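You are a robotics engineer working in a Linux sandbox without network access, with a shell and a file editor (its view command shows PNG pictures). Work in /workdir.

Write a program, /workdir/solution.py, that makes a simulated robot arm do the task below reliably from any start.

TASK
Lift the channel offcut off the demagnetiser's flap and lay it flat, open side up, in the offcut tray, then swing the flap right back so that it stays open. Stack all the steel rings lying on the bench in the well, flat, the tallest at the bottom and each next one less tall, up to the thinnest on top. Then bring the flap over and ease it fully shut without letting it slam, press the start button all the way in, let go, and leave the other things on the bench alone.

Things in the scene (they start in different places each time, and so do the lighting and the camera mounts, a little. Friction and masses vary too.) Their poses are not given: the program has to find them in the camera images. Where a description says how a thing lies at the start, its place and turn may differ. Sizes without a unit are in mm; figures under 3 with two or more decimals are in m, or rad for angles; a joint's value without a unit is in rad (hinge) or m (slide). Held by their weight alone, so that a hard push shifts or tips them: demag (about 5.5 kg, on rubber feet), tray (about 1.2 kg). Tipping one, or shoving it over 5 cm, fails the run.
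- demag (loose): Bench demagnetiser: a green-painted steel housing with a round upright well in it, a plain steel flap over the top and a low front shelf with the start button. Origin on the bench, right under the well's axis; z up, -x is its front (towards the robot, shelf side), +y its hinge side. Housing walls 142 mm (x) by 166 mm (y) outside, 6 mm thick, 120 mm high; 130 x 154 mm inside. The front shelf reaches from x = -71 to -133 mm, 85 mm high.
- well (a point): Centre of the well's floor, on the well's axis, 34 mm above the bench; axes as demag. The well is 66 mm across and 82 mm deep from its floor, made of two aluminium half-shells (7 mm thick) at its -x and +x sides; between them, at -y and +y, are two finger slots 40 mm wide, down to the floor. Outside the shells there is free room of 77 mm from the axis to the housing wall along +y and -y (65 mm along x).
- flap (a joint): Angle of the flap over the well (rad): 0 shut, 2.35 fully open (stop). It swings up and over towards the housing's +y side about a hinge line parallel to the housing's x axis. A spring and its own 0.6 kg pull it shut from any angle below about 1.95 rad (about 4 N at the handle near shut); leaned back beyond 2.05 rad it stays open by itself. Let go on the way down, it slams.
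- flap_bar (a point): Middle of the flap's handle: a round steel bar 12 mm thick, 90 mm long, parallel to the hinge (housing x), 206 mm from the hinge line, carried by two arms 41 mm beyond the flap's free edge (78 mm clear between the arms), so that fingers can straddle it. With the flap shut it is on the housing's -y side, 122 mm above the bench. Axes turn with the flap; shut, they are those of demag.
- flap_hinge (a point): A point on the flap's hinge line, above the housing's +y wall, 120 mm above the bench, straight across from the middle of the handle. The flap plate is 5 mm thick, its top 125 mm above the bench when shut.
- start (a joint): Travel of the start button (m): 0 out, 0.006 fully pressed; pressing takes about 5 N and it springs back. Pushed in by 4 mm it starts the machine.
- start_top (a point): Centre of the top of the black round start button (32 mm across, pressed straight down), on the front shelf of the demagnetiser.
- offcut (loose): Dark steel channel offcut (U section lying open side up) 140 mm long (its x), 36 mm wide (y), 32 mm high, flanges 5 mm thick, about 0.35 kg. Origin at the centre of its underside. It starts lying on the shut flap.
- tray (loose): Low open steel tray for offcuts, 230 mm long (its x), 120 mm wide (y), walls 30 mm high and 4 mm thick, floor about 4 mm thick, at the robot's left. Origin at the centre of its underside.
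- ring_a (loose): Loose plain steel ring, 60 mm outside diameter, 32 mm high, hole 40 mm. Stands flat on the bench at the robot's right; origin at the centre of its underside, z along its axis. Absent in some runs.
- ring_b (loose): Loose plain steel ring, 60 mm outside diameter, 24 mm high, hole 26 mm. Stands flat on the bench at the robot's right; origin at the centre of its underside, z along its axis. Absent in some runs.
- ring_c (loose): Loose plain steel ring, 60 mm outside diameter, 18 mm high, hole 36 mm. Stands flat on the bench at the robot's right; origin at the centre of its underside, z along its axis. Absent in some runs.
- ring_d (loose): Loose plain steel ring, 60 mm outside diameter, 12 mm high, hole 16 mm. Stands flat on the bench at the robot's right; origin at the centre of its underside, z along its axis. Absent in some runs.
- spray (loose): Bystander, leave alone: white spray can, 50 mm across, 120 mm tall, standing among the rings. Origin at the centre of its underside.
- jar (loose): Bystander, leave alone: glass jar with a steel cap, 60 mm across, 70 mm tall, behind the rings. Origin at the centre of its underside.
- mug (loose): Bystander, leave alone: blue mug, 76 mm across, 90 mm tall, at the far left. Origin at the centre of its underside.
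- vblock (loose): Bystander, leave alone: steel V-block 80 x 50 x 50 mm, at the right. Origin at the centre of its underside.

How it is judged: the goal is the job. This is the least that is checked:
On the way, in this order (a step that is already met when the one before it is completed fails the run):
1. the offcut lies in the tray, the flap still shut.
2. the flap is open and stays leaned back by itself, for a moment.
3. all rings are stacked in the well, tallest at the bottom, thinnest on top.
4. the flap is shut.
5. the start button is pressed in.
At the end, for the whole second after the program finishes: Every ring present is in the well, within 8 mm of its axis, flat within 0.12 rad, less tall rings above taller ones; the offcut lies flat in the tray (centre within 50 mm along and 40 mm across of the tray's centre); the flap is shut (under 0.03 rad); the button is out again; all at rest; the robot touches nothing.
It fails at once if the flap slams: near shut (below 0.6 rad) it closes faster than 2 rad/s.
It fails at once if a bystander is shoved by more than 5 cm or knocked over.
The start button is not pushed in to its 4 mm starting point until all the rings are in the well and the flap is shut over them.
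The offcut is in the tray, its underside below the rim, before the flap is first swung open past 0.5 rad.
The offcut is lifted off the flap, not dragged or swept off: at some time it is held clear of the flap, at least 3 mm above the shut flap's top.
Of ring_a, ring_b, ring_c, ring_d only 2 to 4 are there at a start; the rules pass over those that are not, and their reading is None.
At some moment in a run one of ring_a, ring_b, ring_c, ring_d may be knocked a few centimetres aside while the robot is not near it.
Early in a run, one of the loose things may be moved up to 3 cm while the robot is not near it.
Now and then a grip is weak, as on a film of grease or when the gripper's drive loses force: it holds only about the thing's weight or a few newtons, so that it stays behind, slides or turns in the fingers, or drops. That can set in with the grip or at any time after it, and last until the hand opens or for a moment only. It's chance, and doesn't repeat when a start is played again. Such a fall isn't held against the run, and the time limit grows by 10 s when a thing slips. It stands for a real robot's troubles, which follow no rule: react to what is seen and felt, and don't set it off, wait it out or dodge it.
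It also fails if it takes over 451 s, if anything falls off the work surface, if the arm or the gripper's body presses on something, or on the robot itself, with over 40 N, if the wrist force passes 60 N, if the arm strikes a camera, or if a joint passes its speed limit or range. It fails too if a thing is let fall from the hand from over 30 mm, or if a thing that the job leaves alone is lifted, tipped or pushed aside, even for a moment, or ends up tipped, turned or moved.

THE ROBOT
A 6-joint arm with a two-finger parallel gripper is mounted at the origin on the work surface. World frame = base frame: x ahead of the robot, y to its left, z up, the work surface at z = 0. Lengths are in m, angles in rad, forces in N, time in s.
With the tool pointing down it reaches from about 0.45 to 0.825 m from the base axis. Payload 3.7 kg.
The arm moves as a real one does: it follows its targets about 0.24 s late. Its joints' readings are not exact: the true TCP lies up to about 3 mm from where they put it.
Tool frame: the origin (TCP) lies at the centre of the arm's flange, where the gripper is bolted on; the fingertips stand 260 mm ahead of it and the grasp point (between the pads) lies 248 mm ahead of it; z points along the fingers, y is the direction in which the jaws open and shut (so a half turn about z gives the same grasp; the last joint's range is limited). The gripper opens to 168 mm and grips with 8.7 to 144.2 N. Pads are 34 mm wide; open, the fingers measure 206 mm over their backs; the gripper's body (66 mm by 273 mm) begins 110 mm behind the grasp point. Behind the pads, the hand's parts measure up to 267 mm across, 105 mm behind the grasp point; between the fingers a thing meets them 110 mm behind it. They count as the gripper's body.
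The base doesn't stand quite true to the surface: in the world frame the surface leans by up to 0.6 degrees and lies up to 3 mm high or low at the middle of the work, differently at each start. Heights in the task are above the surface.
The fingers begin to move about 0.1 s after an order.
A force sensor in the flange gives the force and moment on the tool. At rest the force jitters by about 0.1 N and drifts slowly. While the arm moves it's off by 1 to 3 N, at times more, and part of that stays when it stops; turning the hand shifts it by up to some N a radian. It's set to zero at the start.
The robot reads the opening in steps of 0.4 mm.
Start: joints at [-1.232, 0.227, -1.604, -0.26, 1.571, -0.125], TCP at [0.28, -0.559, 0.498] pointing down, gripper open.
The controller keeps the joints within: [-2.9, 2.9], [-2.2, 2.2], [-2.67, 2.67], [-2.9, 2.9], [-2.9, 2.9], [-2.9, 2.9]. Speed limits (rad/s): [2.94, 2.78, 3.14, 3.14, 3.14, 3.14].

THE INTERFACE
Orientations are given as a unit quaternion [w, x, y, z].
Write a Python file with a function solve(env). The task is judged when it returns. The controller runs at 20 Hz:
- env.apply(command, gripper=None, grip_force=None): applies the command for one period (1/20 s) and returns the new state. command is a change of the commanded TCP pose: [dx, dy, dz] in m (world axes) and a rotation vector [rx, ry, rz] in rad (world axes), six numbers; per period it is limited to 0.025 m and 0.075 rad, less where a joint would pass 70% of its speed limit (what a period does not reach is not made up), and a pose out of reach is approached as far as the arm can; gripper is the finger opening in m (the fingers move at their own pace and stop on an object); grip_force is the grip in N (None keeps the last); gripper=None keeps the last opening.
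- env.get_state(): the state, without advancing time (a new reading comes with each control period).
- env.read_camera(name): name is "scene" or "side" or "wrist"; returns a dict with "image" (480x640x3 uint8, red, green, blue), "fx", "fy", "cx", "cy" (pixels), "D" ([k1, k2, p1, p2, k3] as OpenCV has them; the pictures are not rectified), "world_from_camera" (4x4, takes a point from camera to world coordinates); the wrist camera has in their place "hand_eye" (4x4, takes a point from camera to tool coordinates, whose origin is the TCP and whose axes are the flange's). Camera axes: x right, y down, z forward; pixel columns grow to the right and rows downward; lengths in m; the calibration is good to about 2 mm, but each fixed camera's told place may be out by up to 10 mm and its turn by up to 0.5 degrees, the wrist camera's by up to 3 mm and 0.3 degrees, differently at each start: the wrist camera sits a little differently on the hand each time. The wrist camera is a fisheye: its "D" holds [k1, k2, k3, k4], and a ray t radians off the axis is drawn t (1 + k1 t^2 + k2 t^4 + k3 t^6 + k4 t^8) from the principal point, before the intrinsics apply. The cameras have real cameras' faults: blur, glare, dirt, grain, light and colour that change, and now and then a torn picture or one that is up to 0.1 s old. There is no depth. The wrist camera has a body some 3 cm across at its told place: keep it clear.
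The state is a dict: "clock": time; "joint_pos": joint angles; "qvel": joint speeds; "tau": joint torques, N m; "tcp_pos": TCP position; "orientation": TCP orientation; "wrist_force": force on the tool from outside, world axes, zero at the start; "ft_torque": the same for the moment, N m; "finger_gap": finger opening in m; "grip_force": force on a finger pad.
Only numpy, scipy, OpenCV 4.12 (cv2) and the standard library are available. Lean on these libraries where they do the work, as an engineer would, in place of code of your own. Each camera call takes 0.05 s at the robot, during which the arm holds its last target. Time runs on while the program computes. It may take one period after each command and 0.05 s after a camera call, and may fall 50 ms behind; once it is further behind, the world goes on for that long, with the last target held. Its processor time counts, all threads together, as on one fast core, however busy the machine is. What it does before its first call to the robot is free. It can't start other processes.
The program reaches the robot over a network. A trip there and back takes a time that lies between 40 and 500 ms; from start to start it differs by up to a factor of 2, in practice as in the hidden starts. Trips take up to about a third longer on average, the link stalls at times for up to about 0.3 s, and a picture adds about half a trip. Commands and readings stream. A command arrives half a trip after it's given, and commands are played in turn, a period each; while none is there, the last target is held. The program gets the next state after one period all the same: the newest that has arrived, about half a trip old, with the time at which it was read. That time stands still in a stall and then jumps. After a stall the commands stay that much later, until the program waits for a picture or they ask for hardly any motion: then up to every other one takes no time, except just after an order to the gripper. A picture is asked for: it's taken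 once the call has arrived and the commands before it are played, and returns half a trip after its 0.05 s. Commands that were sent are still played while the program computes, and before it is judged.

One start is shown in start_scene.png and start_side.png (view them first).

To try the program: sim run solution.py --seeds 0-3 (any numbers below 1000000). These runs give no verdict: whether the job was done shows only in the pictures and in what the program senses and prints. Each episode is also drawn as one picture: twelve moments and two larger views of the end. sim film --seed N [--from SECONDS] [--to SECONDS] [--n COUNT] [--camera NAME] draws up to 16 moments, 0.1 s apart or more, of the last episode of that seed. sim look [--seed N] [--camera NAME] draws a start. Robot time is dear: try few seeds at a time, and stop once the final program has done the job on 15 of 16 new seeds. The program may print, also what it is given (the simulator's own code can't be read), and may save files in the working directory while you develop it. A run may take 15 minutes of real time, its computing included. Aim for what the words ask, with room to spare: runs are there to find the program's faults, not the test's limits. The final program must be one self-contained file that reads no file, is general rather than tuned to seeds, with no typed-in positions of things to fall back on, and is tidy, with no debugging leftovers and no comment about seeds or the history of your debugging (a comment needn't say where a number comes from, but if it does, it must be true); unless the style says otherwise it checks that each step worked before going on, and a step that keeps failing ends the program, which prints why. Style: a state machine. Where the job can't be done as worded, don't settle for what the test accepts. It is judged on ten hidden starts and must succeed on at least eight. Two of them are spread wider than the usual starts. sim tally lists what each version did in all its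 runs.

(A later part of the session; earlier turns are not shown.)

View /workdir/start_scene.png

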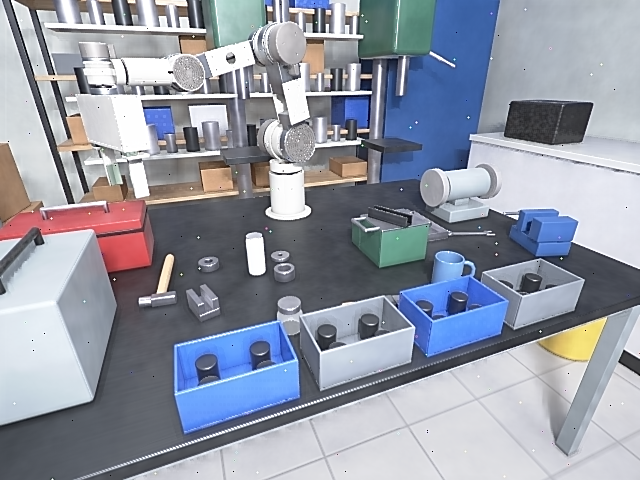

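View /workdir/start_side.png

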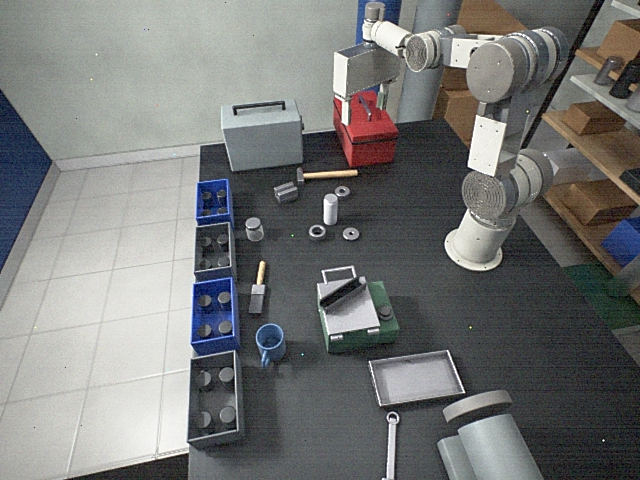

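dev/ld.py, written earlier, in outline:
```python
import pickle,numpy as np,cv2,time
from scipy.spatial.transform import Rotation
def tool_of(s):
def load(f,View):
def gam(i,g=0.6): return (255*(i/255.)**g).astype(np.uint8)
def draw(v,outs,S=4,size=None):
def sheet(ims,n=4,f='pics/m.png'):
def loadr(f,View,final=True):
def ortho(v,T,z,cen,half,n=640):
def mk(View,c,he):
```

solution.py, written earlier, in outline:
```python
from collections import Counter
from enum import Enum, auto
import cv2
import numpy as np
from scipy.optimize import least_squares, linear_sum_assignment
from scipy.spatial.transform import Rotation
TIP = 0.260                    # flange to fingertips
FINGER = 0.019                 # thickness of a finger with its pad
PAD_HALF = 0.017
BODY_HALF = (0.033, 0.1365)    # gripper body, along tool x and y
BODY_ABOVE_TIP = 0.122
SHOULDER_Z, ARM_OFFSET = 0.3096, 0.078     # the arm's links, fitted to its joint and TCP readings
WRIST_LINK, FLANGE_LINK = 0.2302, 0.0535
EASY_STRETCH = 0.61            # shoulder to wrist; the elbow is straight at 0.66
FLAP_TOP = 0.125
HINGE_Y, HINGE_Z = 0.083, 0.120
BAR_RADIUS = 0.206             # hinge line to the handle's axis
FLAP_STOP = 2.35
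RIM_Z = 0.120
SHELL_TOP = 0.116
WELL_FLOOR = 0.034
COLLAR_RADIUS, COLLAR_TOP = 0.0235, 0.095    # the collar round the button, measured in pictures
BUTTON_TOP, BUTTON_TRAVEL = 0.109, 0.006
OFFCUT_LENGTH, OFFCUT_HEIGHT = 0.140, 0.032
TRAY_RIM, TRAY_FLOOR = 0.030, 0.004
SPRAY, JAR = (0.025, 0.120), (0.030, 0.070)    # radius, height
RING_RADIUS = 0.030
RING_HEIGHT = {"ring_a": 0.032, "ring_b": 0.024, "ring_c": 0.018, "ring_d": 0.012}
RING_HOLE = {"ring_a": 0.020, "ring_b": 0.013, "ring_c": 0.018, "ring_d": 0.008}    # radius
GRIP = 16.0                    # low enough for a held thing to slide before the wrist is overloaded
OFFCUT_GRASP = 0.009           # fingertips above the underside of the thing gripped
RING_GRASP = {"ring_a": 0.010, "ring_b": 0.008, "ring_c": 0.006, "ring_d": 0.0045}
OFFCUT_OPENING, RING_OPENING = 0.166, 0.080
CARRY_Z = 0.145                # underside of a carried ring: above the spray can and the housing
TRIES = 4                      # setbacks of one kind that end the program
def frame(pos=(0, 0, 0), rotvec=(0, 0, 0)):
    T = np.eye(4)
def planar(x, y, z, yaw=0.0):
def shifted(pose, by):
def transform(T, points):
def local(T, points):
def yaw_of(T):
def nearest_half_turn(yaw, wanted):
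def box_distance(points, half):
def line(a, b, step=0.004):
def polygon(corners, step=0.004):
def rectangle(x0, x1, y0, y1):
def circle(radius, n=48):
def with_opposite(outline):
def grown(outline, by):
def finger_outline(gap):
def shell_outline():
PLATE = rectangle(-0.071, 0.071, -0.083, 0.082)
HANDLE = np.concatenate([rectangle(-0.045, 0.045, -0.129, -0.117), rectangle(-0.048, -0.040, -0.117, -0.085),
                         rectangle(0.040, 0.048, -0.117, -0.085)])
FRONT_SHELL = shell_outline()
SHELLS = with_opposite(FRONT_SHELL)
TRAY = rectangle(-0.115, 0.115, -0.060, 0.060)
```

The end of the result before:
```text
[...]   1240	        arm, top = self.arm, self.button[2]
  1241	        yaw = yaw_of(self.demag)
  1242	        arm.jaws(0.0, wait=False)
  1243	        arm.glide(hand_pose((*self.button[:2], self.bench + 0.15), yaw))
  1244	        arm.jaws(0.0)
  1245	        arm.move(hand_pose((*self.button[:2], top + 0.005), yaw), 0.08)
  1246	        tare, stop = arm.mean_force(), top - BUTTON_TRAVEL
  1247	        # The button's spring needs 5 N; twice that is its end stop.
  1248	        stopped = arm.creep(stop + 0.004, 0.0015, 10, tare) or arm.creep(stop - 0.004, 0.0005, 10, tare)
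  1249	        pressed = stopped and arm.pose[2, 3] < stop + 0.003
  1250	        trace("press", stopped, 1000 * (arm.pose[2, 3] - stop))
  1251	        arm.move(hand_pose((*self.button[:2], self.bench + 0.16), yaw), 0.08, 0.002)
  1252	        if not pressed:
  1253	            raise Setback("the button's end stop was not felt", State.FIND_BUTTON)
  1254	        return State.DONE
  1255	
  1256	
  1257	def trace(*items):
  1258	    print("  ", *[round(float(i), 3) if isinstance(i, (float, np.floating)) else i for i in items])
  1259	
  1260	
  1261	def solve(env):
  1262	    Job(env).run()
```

```bash
cd /workdir && cat > dev/t70.py <<'E'
from ld import *
from solution import *
import solution
ims=[]
for f in ['r_21558_972','r_21836_974','r_21706_970']:
    V=loadr(f'data/{f}.pkl',View)
    print(f,len(V),[round(v.t,1) for v in V[:9]])
    flap=find_flap(V[:2], FLAP_TOP, (0.62, 0.12), (0.34, 0.38), np.arange(-1.0, 1.0, 0.035))
    flap,s=fit_outline(V[2:5],PLATE,flap,(0.005,0.005,0.003,0,0,0.05),reaches=(5,3,2,1.5))
    solution_find=find_offcut
    top=Plan(V[2:5],flap[2,3]+.032,flap[:3,3],.15); floor=Plan(V[2:5],flap[2,3]+.005,flap[:3,3],.15)
    sc,p=top.best(lambda yaw:0.35 * top.match(OFFCUT_SIDES, yaw) + 0.2 * floor.match(OFFCUT_ENDS, yaw)+ 0.4 * np.minimum(floor.dark_channel(yaw), 1.5),ALL_TURNS,top.near(flap[:3,3],.07))
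    p,s=fit_outline(V[2:5],OFFCUT,p,(0.004,0.004,0,0,0,0.05))
    print(sc,s,p[:3,3],yaw_of(p))
    for v in V[2:6]: ims.append(draw(v,[transform(p,OFFCUT)],size=None))
sheet(ims,4)
E
cd /workdir && PYTHONPATH=dev python3 dev/t70.py
```

View /workdir/pics/m.png

```text
Traceback (most recent call last):
  File "/workdir/dev/t70.py", line 1, in <module>
    from ld import *
  File "/workdir/dev/ld.py", line 1, in <module>
    import pickle,numpy as np,cv2,time
ModuleNotFoundError: No module named 'cv2'
```

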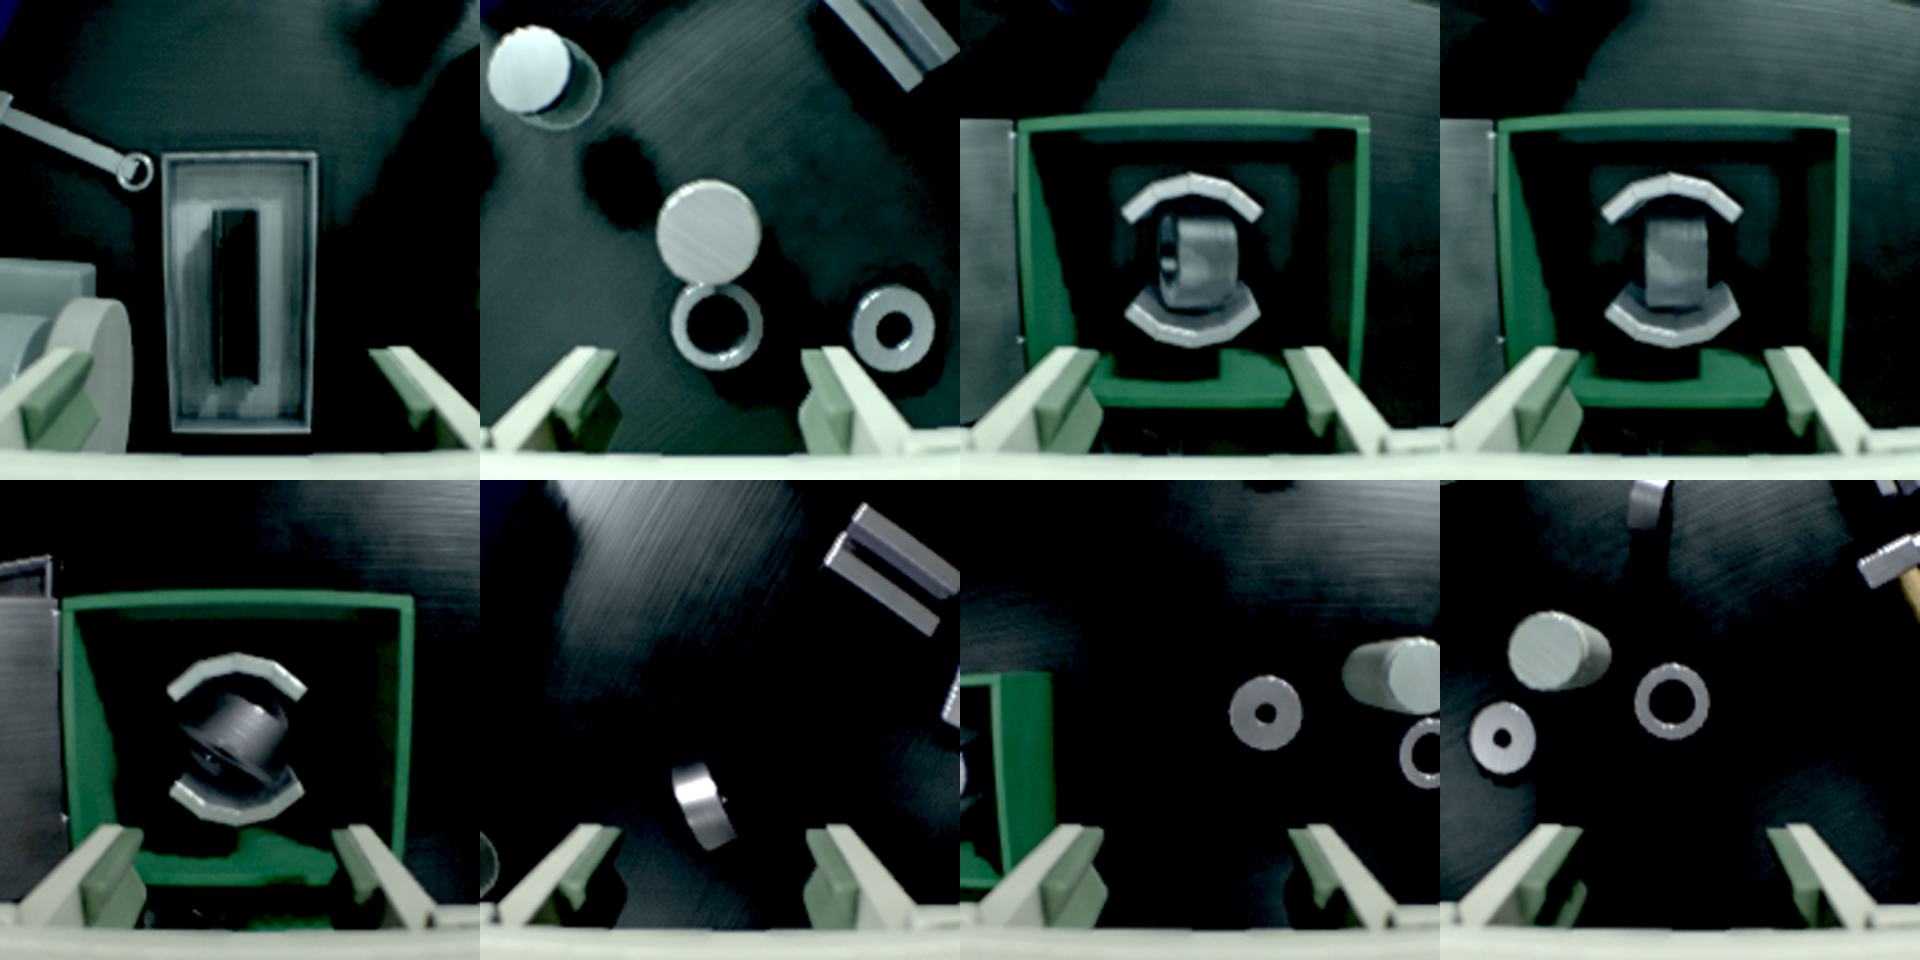

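```bash
cd /workdir && python3 dev/t70.py
```

View /workdir/pics/m.png

```text
r_21558_972 13 [7.1, 10.3, 14.6, 18.0, 21.6, 24.8, 27.9, 32.9, 37.2]
   flap match 0.623 0.6
0.4674551 0.4566372380112157 [0.6132 0.0503 0.1549] -0.7133094356162629
r_21836_974 36 [7.4, 10.8, 15.4, 19.1, 23.0, 26.1, 36.1, 39.2, 50.6]
   flap match 0.61 0.594
0.93380964 0.8517109264026989 [0.5192 0.1482 0.157 ] -0.1325276840964034
r_21706_970 27 [6.9, 10.0, 14.4, 17.9, 21.4, 24.4, 35.5, 51.5, 55.0]
   flap match 0.647 0.644
1.0029776 0.8593730348529238 [0.6338 0.1748 0.1569] 0.7156012165207419
```

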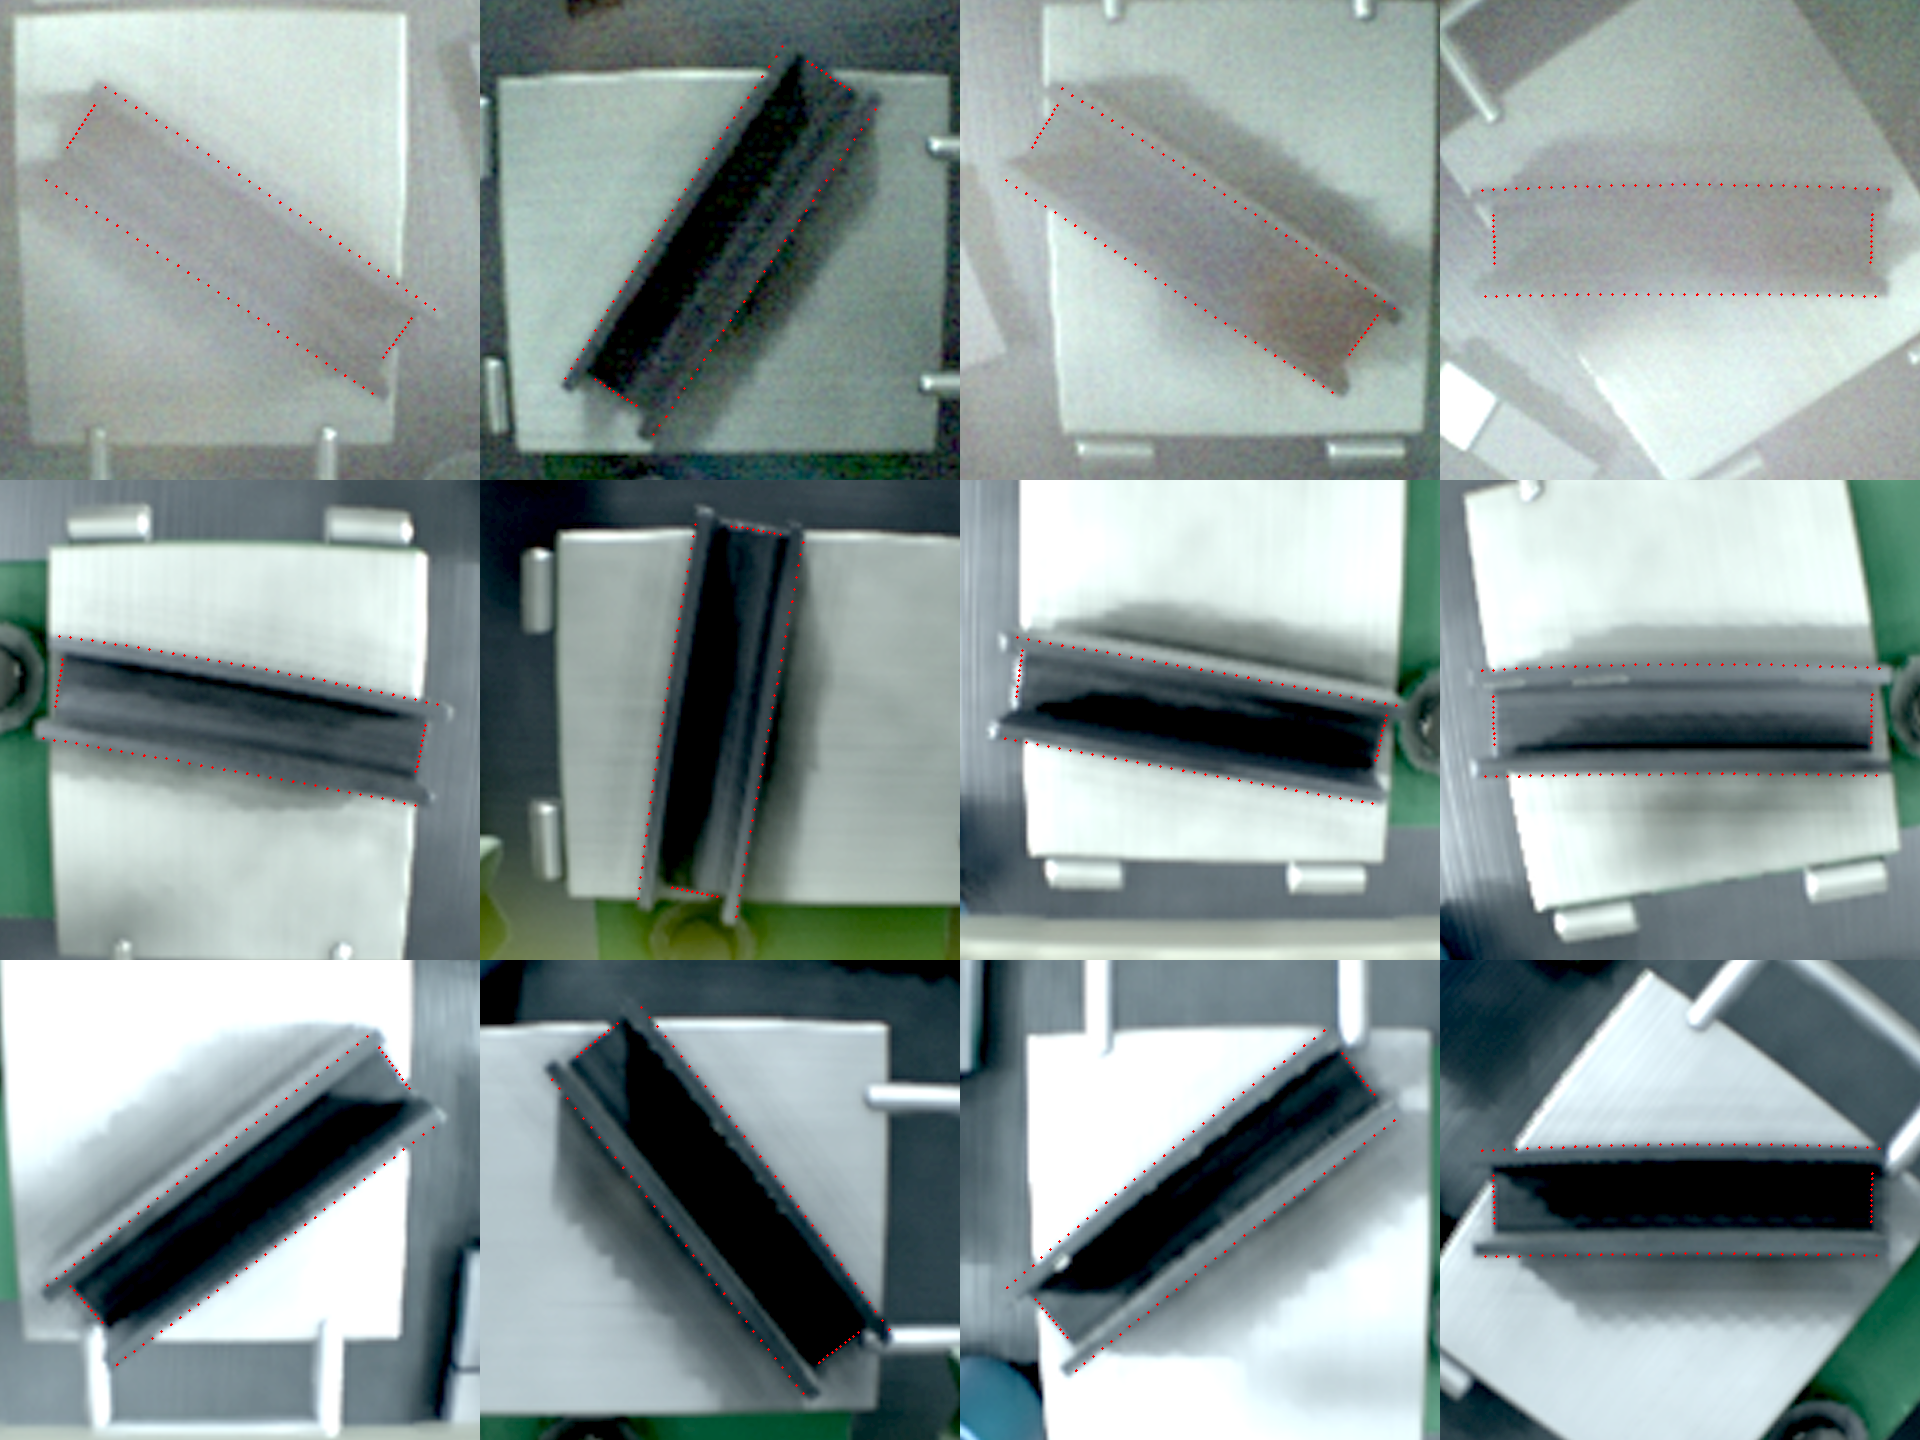

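```bash
cd /workdir && cat > dev/t71.py <<'E'
from ld import *
from solution import *
V=loadr('data/r_21558_972.pkl',View)
sheet([v.colour[:,:,::-1] for v in V[:12]],4)
import glob
for f in sorted(glob.glob('data/r_*.pkl')):
    sh=pickle.load(open(f,'rb'))[0]
    out=[]
    for c in sh:
        if c['name']!='wrist': continue
        g=cv2.GaussianBlur(cv2.cvtColor(c['image'],cv2.COLOR_RGB2GRAY).astype(np.float32),(0,0),2)
        out.append(int(np.percentile(g[100:330,190:450],1)))
    print(f,out)
E
python3 dev/t71.py
```

View /workdir/pics/m.png

```text
data/r_17246_303.pkl [0, 0, 0, 0, 0, 0, 0, 0, 0, 0, 0, 0, 0, 0, 0, 0, 0, 0, 0, 0, 0, 0, 0, 0, 0, 0, 0]
data/r_18308_498.pkl [7, 1, 33, 5, 17, 4, 3, 1, 2, 4, 6, 0, 6, 13, 10, 3, 3, 6, 8, 3, 6, 0, 6, 3, 11, 4, 2, 33, 36, 4, 3, 7, 0, 7, 2]
data/r_19006_936.pkl [4, 0, 1, 0, 17, 0, 1, 2, 1, 1, 7, 13, 34, 1, 10, 2, 0, 0, 0, 13, 1, 0, 1, 9, 14, 30, 0]
data/r_19080_938.pkl [0, 0, 10, 0, 8, 0, 0, 0, 0, 0, 0, 0, 0, 0, 0, 0, 5, 35, 24, 36, 0, 0, 0, 0, 0, 0, 0, 0, 0, 6, 0]
data/r_19111_937.pkl [0, 0, 6, 0, 1, 0, 0, 0, 0, 0, 0, 0, 1, 1, 0, 1, 0, 0, 0, 0, 0, 0, 0, 1, 0, 0, 0, 0, 0, 0, 0, 0, 0, 0, 0, 0, 3, 0]
data/r_19145_934.pkl [0, 0, 0, 0, 0, 0, 0, 0, 0, 0, 0, 0, 0, 0, 0, 0, 0, 0, 0, 0, 0, 0, 0, 0, 0, 0, 0, 0, 0, 0, 0, 0, 0, 0, 0, 0, 0, 0, 0, 0, 0, 0, 0, 0]
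data/r_19772_456.pkl [0, 0, 6, 0, 1, 0, 0, 0, 0, 0, 1, 1, 1, 14, 0, 0]
data/r_19843_457.pkl [0, 0, 0, 0, 0, 0, 0, 1, 0, 0, 0, 0, 0, 1, 0, 0, 0, 0, 0, 1, 0, 0]
data/r_20020_460.pkl [0, 0, 0, 0, 0, 0, 0, 0, 0, 0, 0, 0, 0, 0, 0, 0, 0, 0, 0, 0, 0, 0, 0, 0, 0, 0, 0, 0, 0, 0, 0, 0, 0, 0, 0, 0, 0, 0, 0, 0, 0, 0, 0]
data/r_20790_484.pkl [0, 0, 0, 0, 0, 0, 0]
data/r_20792_487.pkl [0, 0, 0, 0, 0, 0, 0]
data/r_20871_491.pkl [0, 0, 0, 0, 0, 0, 0, 0, 0, 0, 0, 0, 0, 0, 0]
data/r_21237_721.pkl [0, 0, 0, 0, 0, 0, 0, 0, 0, 0, 0, 0, 0, 0, 0, 0, 0, 0, 0, 0, 0, 0, 0, 0, 0, 0, 0, 0, 0, 0, 0, 0, 0, 0, 0, 0]
data/r_21251_720.pkl [0, 0, 0, 0, 0, 0, 0, 0, 0, 0, 0, 0, 0, 0, 0, 0, 0, 0, 0, 0, 0, 0, 0, 0, 0, 0, 0, 0, 0, 0]
data/r_21305_725.pkl [0, 0, 0, 0, 0, 0, 0, 0, 0, 0, 0, 0, 0, 0, 0, 0, 0, 0, 0, 0, 0, 0, 0, 0, 0, 0, 0, 0, 1, 2, 1, 0, 0, 0]
data/r_21558_972.pkl [1, 0, 24, 0, 13, 25, 13, 0, 13, 0, 13, 0, 13]
data/r_21706_970.pkl [0, 0, 1, 0, 2, 0, 0, 0, 0, 0, 0, 0, 6, 0, 0, 0, 0, 0, 0, 0, 0, 0, 0, 0, 0, 7, 0]
data/r_21832_973.pkl [0, 0, 0, 0, 0, 0, 0, 0, 0, 0, 0, 0, 0, 0, 0, 0, 0, 0, 0, 0, 0, 0, 0, 0, 0, 0, 0, 0, 0, 0, 0, 0, 0, 0, 0, 0, 0]
data/r_21836_974.pkl [0, 0, 12, 0, 0, 10, 2, 8, 0, 0, 0, 0, 0, 0, 14, 0, 0, 0, 0, 0, 2, 1, 2, 0, 0, 0, 2, 0, 0, 0, 0, 0, 0, 0, 0, 0]
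```

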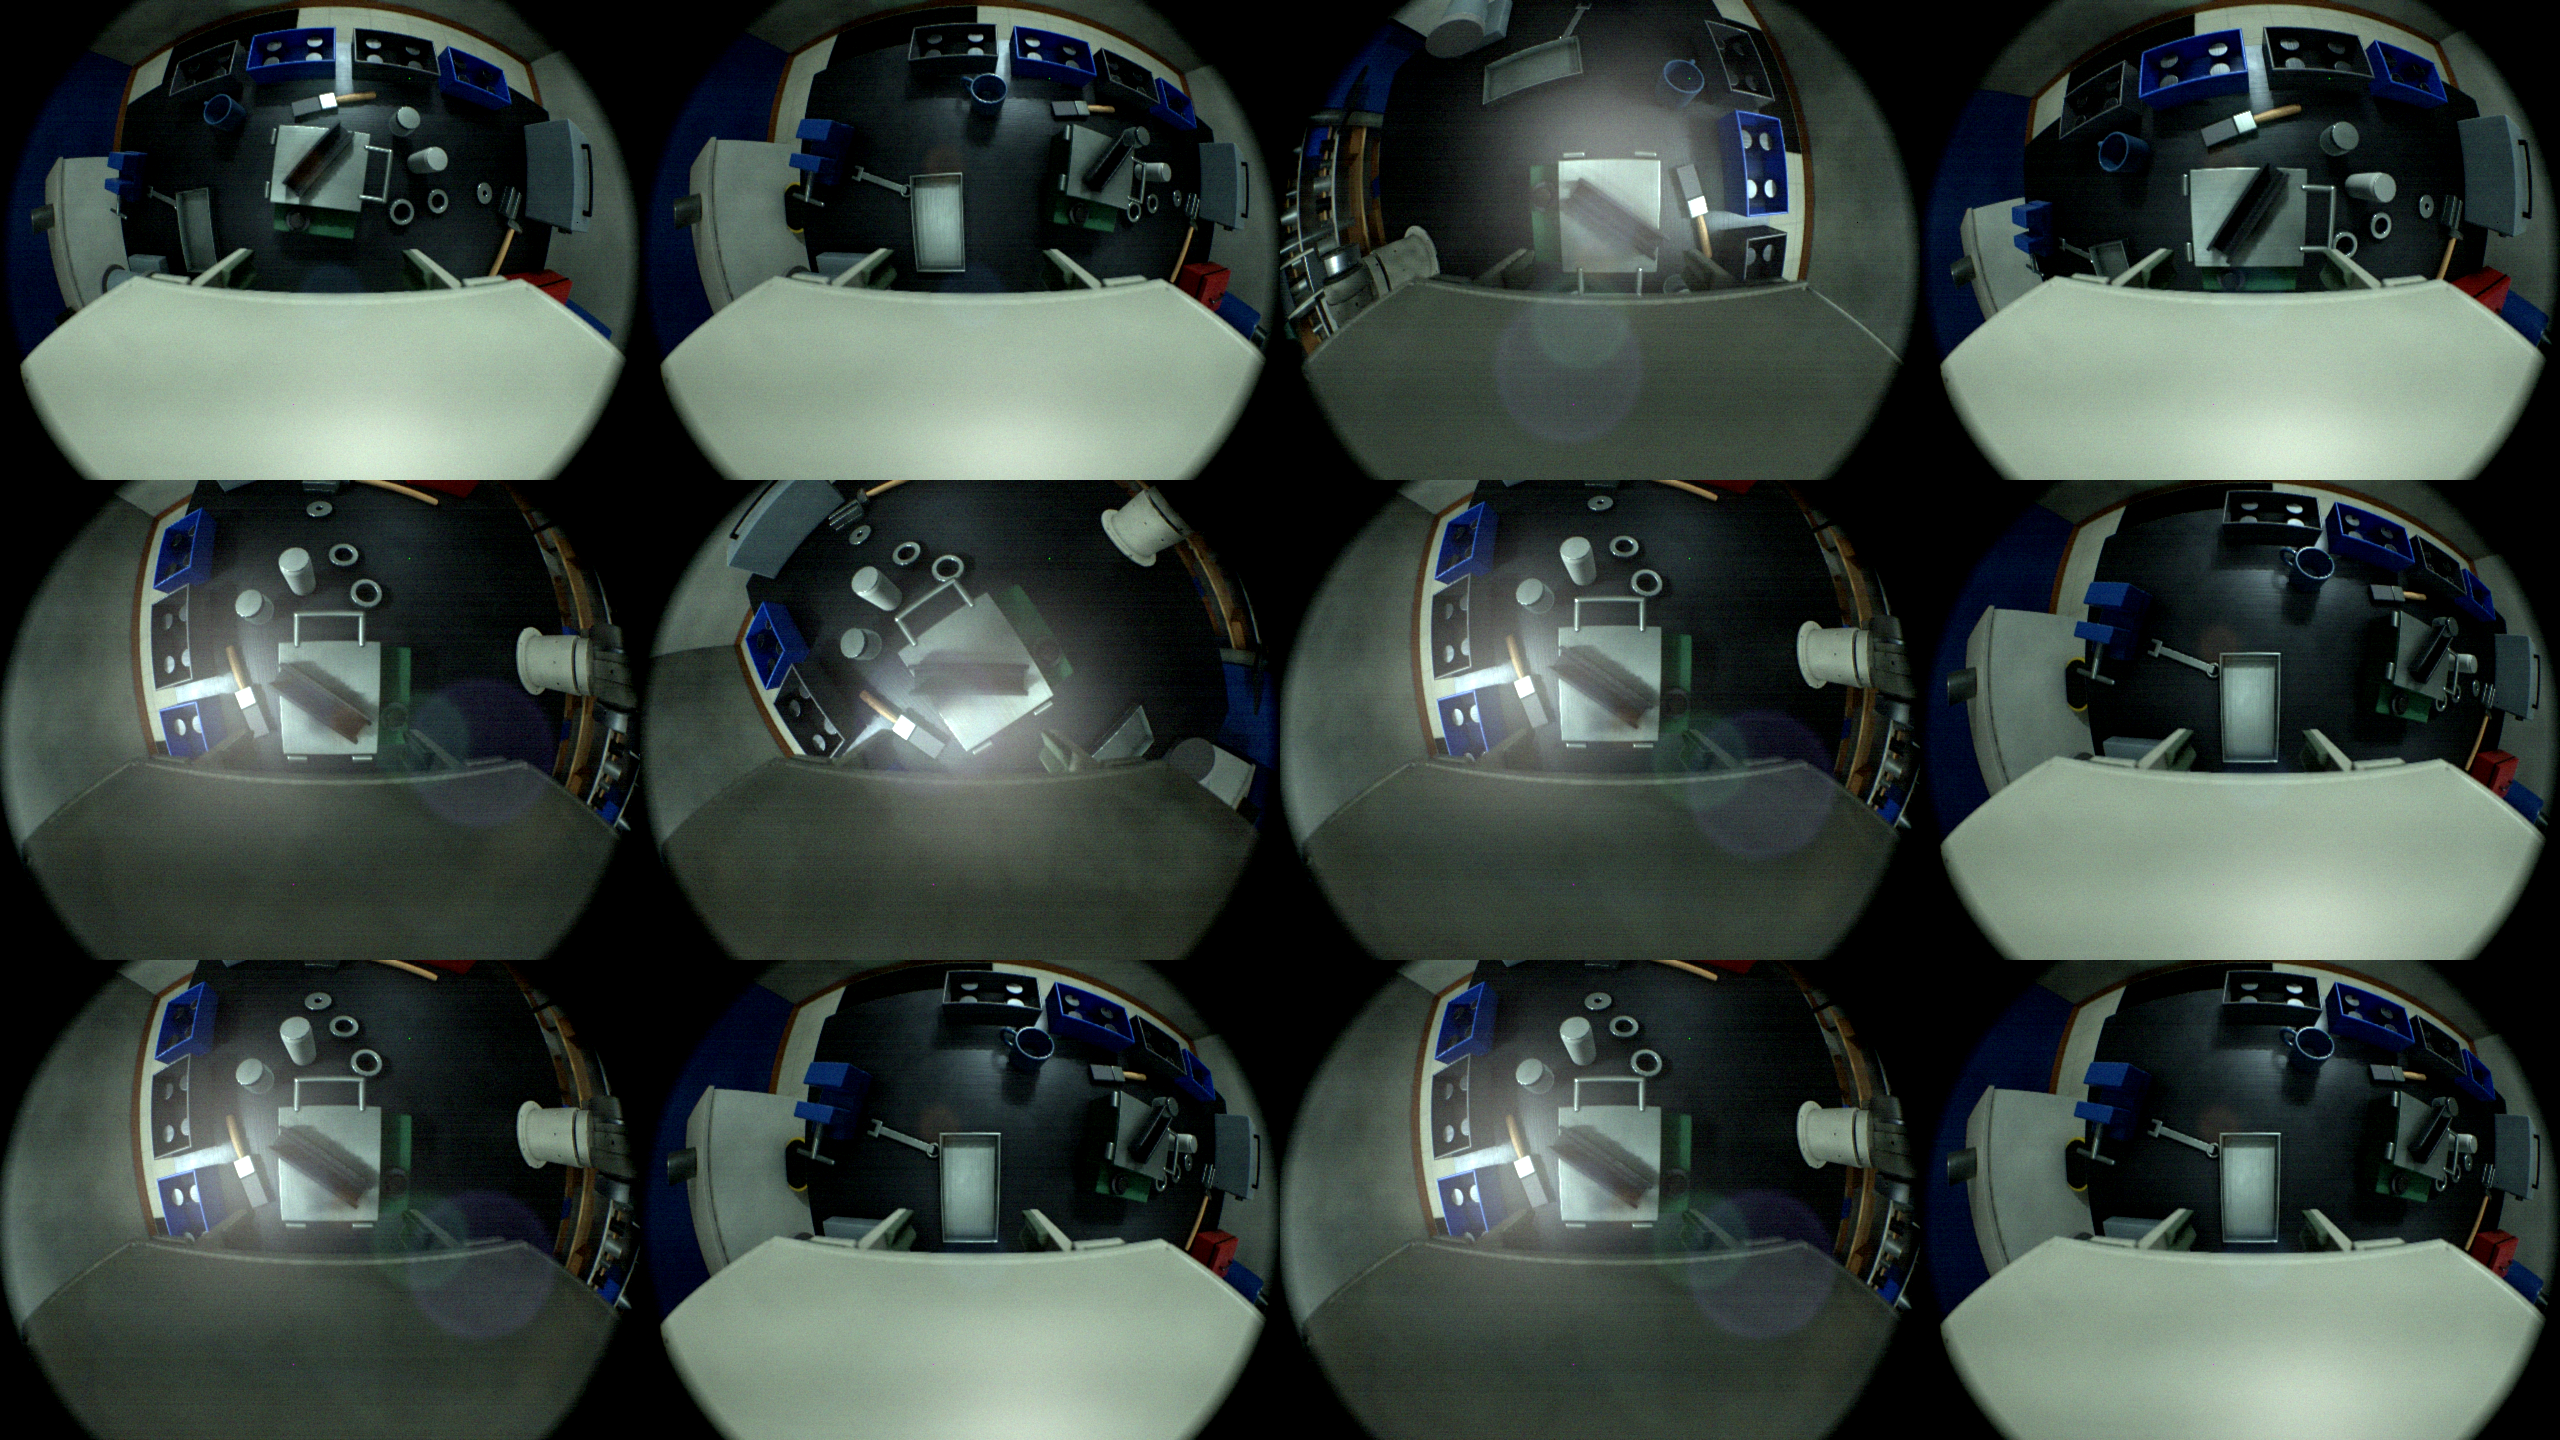

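```bash
cd /workdir && cat > dev/t72.py <<'E'
from ld import *
from solution import *
from scipy.ndimage import grey_opening
import time
def veil(grey,curv,cell=16):
    h,w=grey.shape
    low=cv2.resize(cv2.erode(cv2.blur(grey,(5,5)),np.ones((cell,cell),np.uint8)),(w//cell,h//cell),interpolation=cv2.INTER_AREA)
    x=np.arange(-10,11)*cell
    ball=-0.5*curv*(x[:,None]**2+x[None]**2)
    low=grey_opening(low,structure=ball,mode='nearest')
    return cv2.resize(cv2.GaussianBlur(low,(0,0),1.0),(w,h),interpolation=cv2.INTER_CUBIC)
V=loadr('data/r_21558_972.pkl',View); W=loadr('data/r_19080_938.pkl',View); X=loadr('data/r_21706_970.pkl',View)
ims=[]
for v in [V[2],V[5],W[17],X[5],X[8]]:
    t=time.time(); a=veil(v.grey,0.008); b=veil(v.grey,0.02); print(time.time()-t,a[100:300,200:440].max(),b[100:300,200:440].max())
    for im in (v.grey,a,v.grey-a,v.grey-b):
        ims.append(cv2.resize(gam(np.clip(im,0,255))[40:340,120:520],None,fx=1.2,fy=1.2))
sheet(ims,4)
print(V[5].grey[150:300:8,370].round(), V[5].grey[215,200:500:10].round())
E
python3 dev/t72.py
```

View /workdir/pics/m.png

```text
0.01163935661315918 87.97946 118.23367
0.011839151382446289 102.99194 130.78438
0.012194395065307617 87.169 96.37702
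0.011962890625 85.80446 65.180786
0.011590719223022461 80.81563 71.64003
[104. 115. 117. 119. 119. 102. 106. 106. 141. 204. 213. 214. 142. 138. 136. 134. 125. 118. 116.] [ 43.  45. 105. 101.  94. 153. 160. 151. 151. 139. 138. 147. 155. 166. 168. 166. 160. 166. 159. 224. 234. 215.  95.  92.  81.  70.  64.  49.  41.  33.]
```

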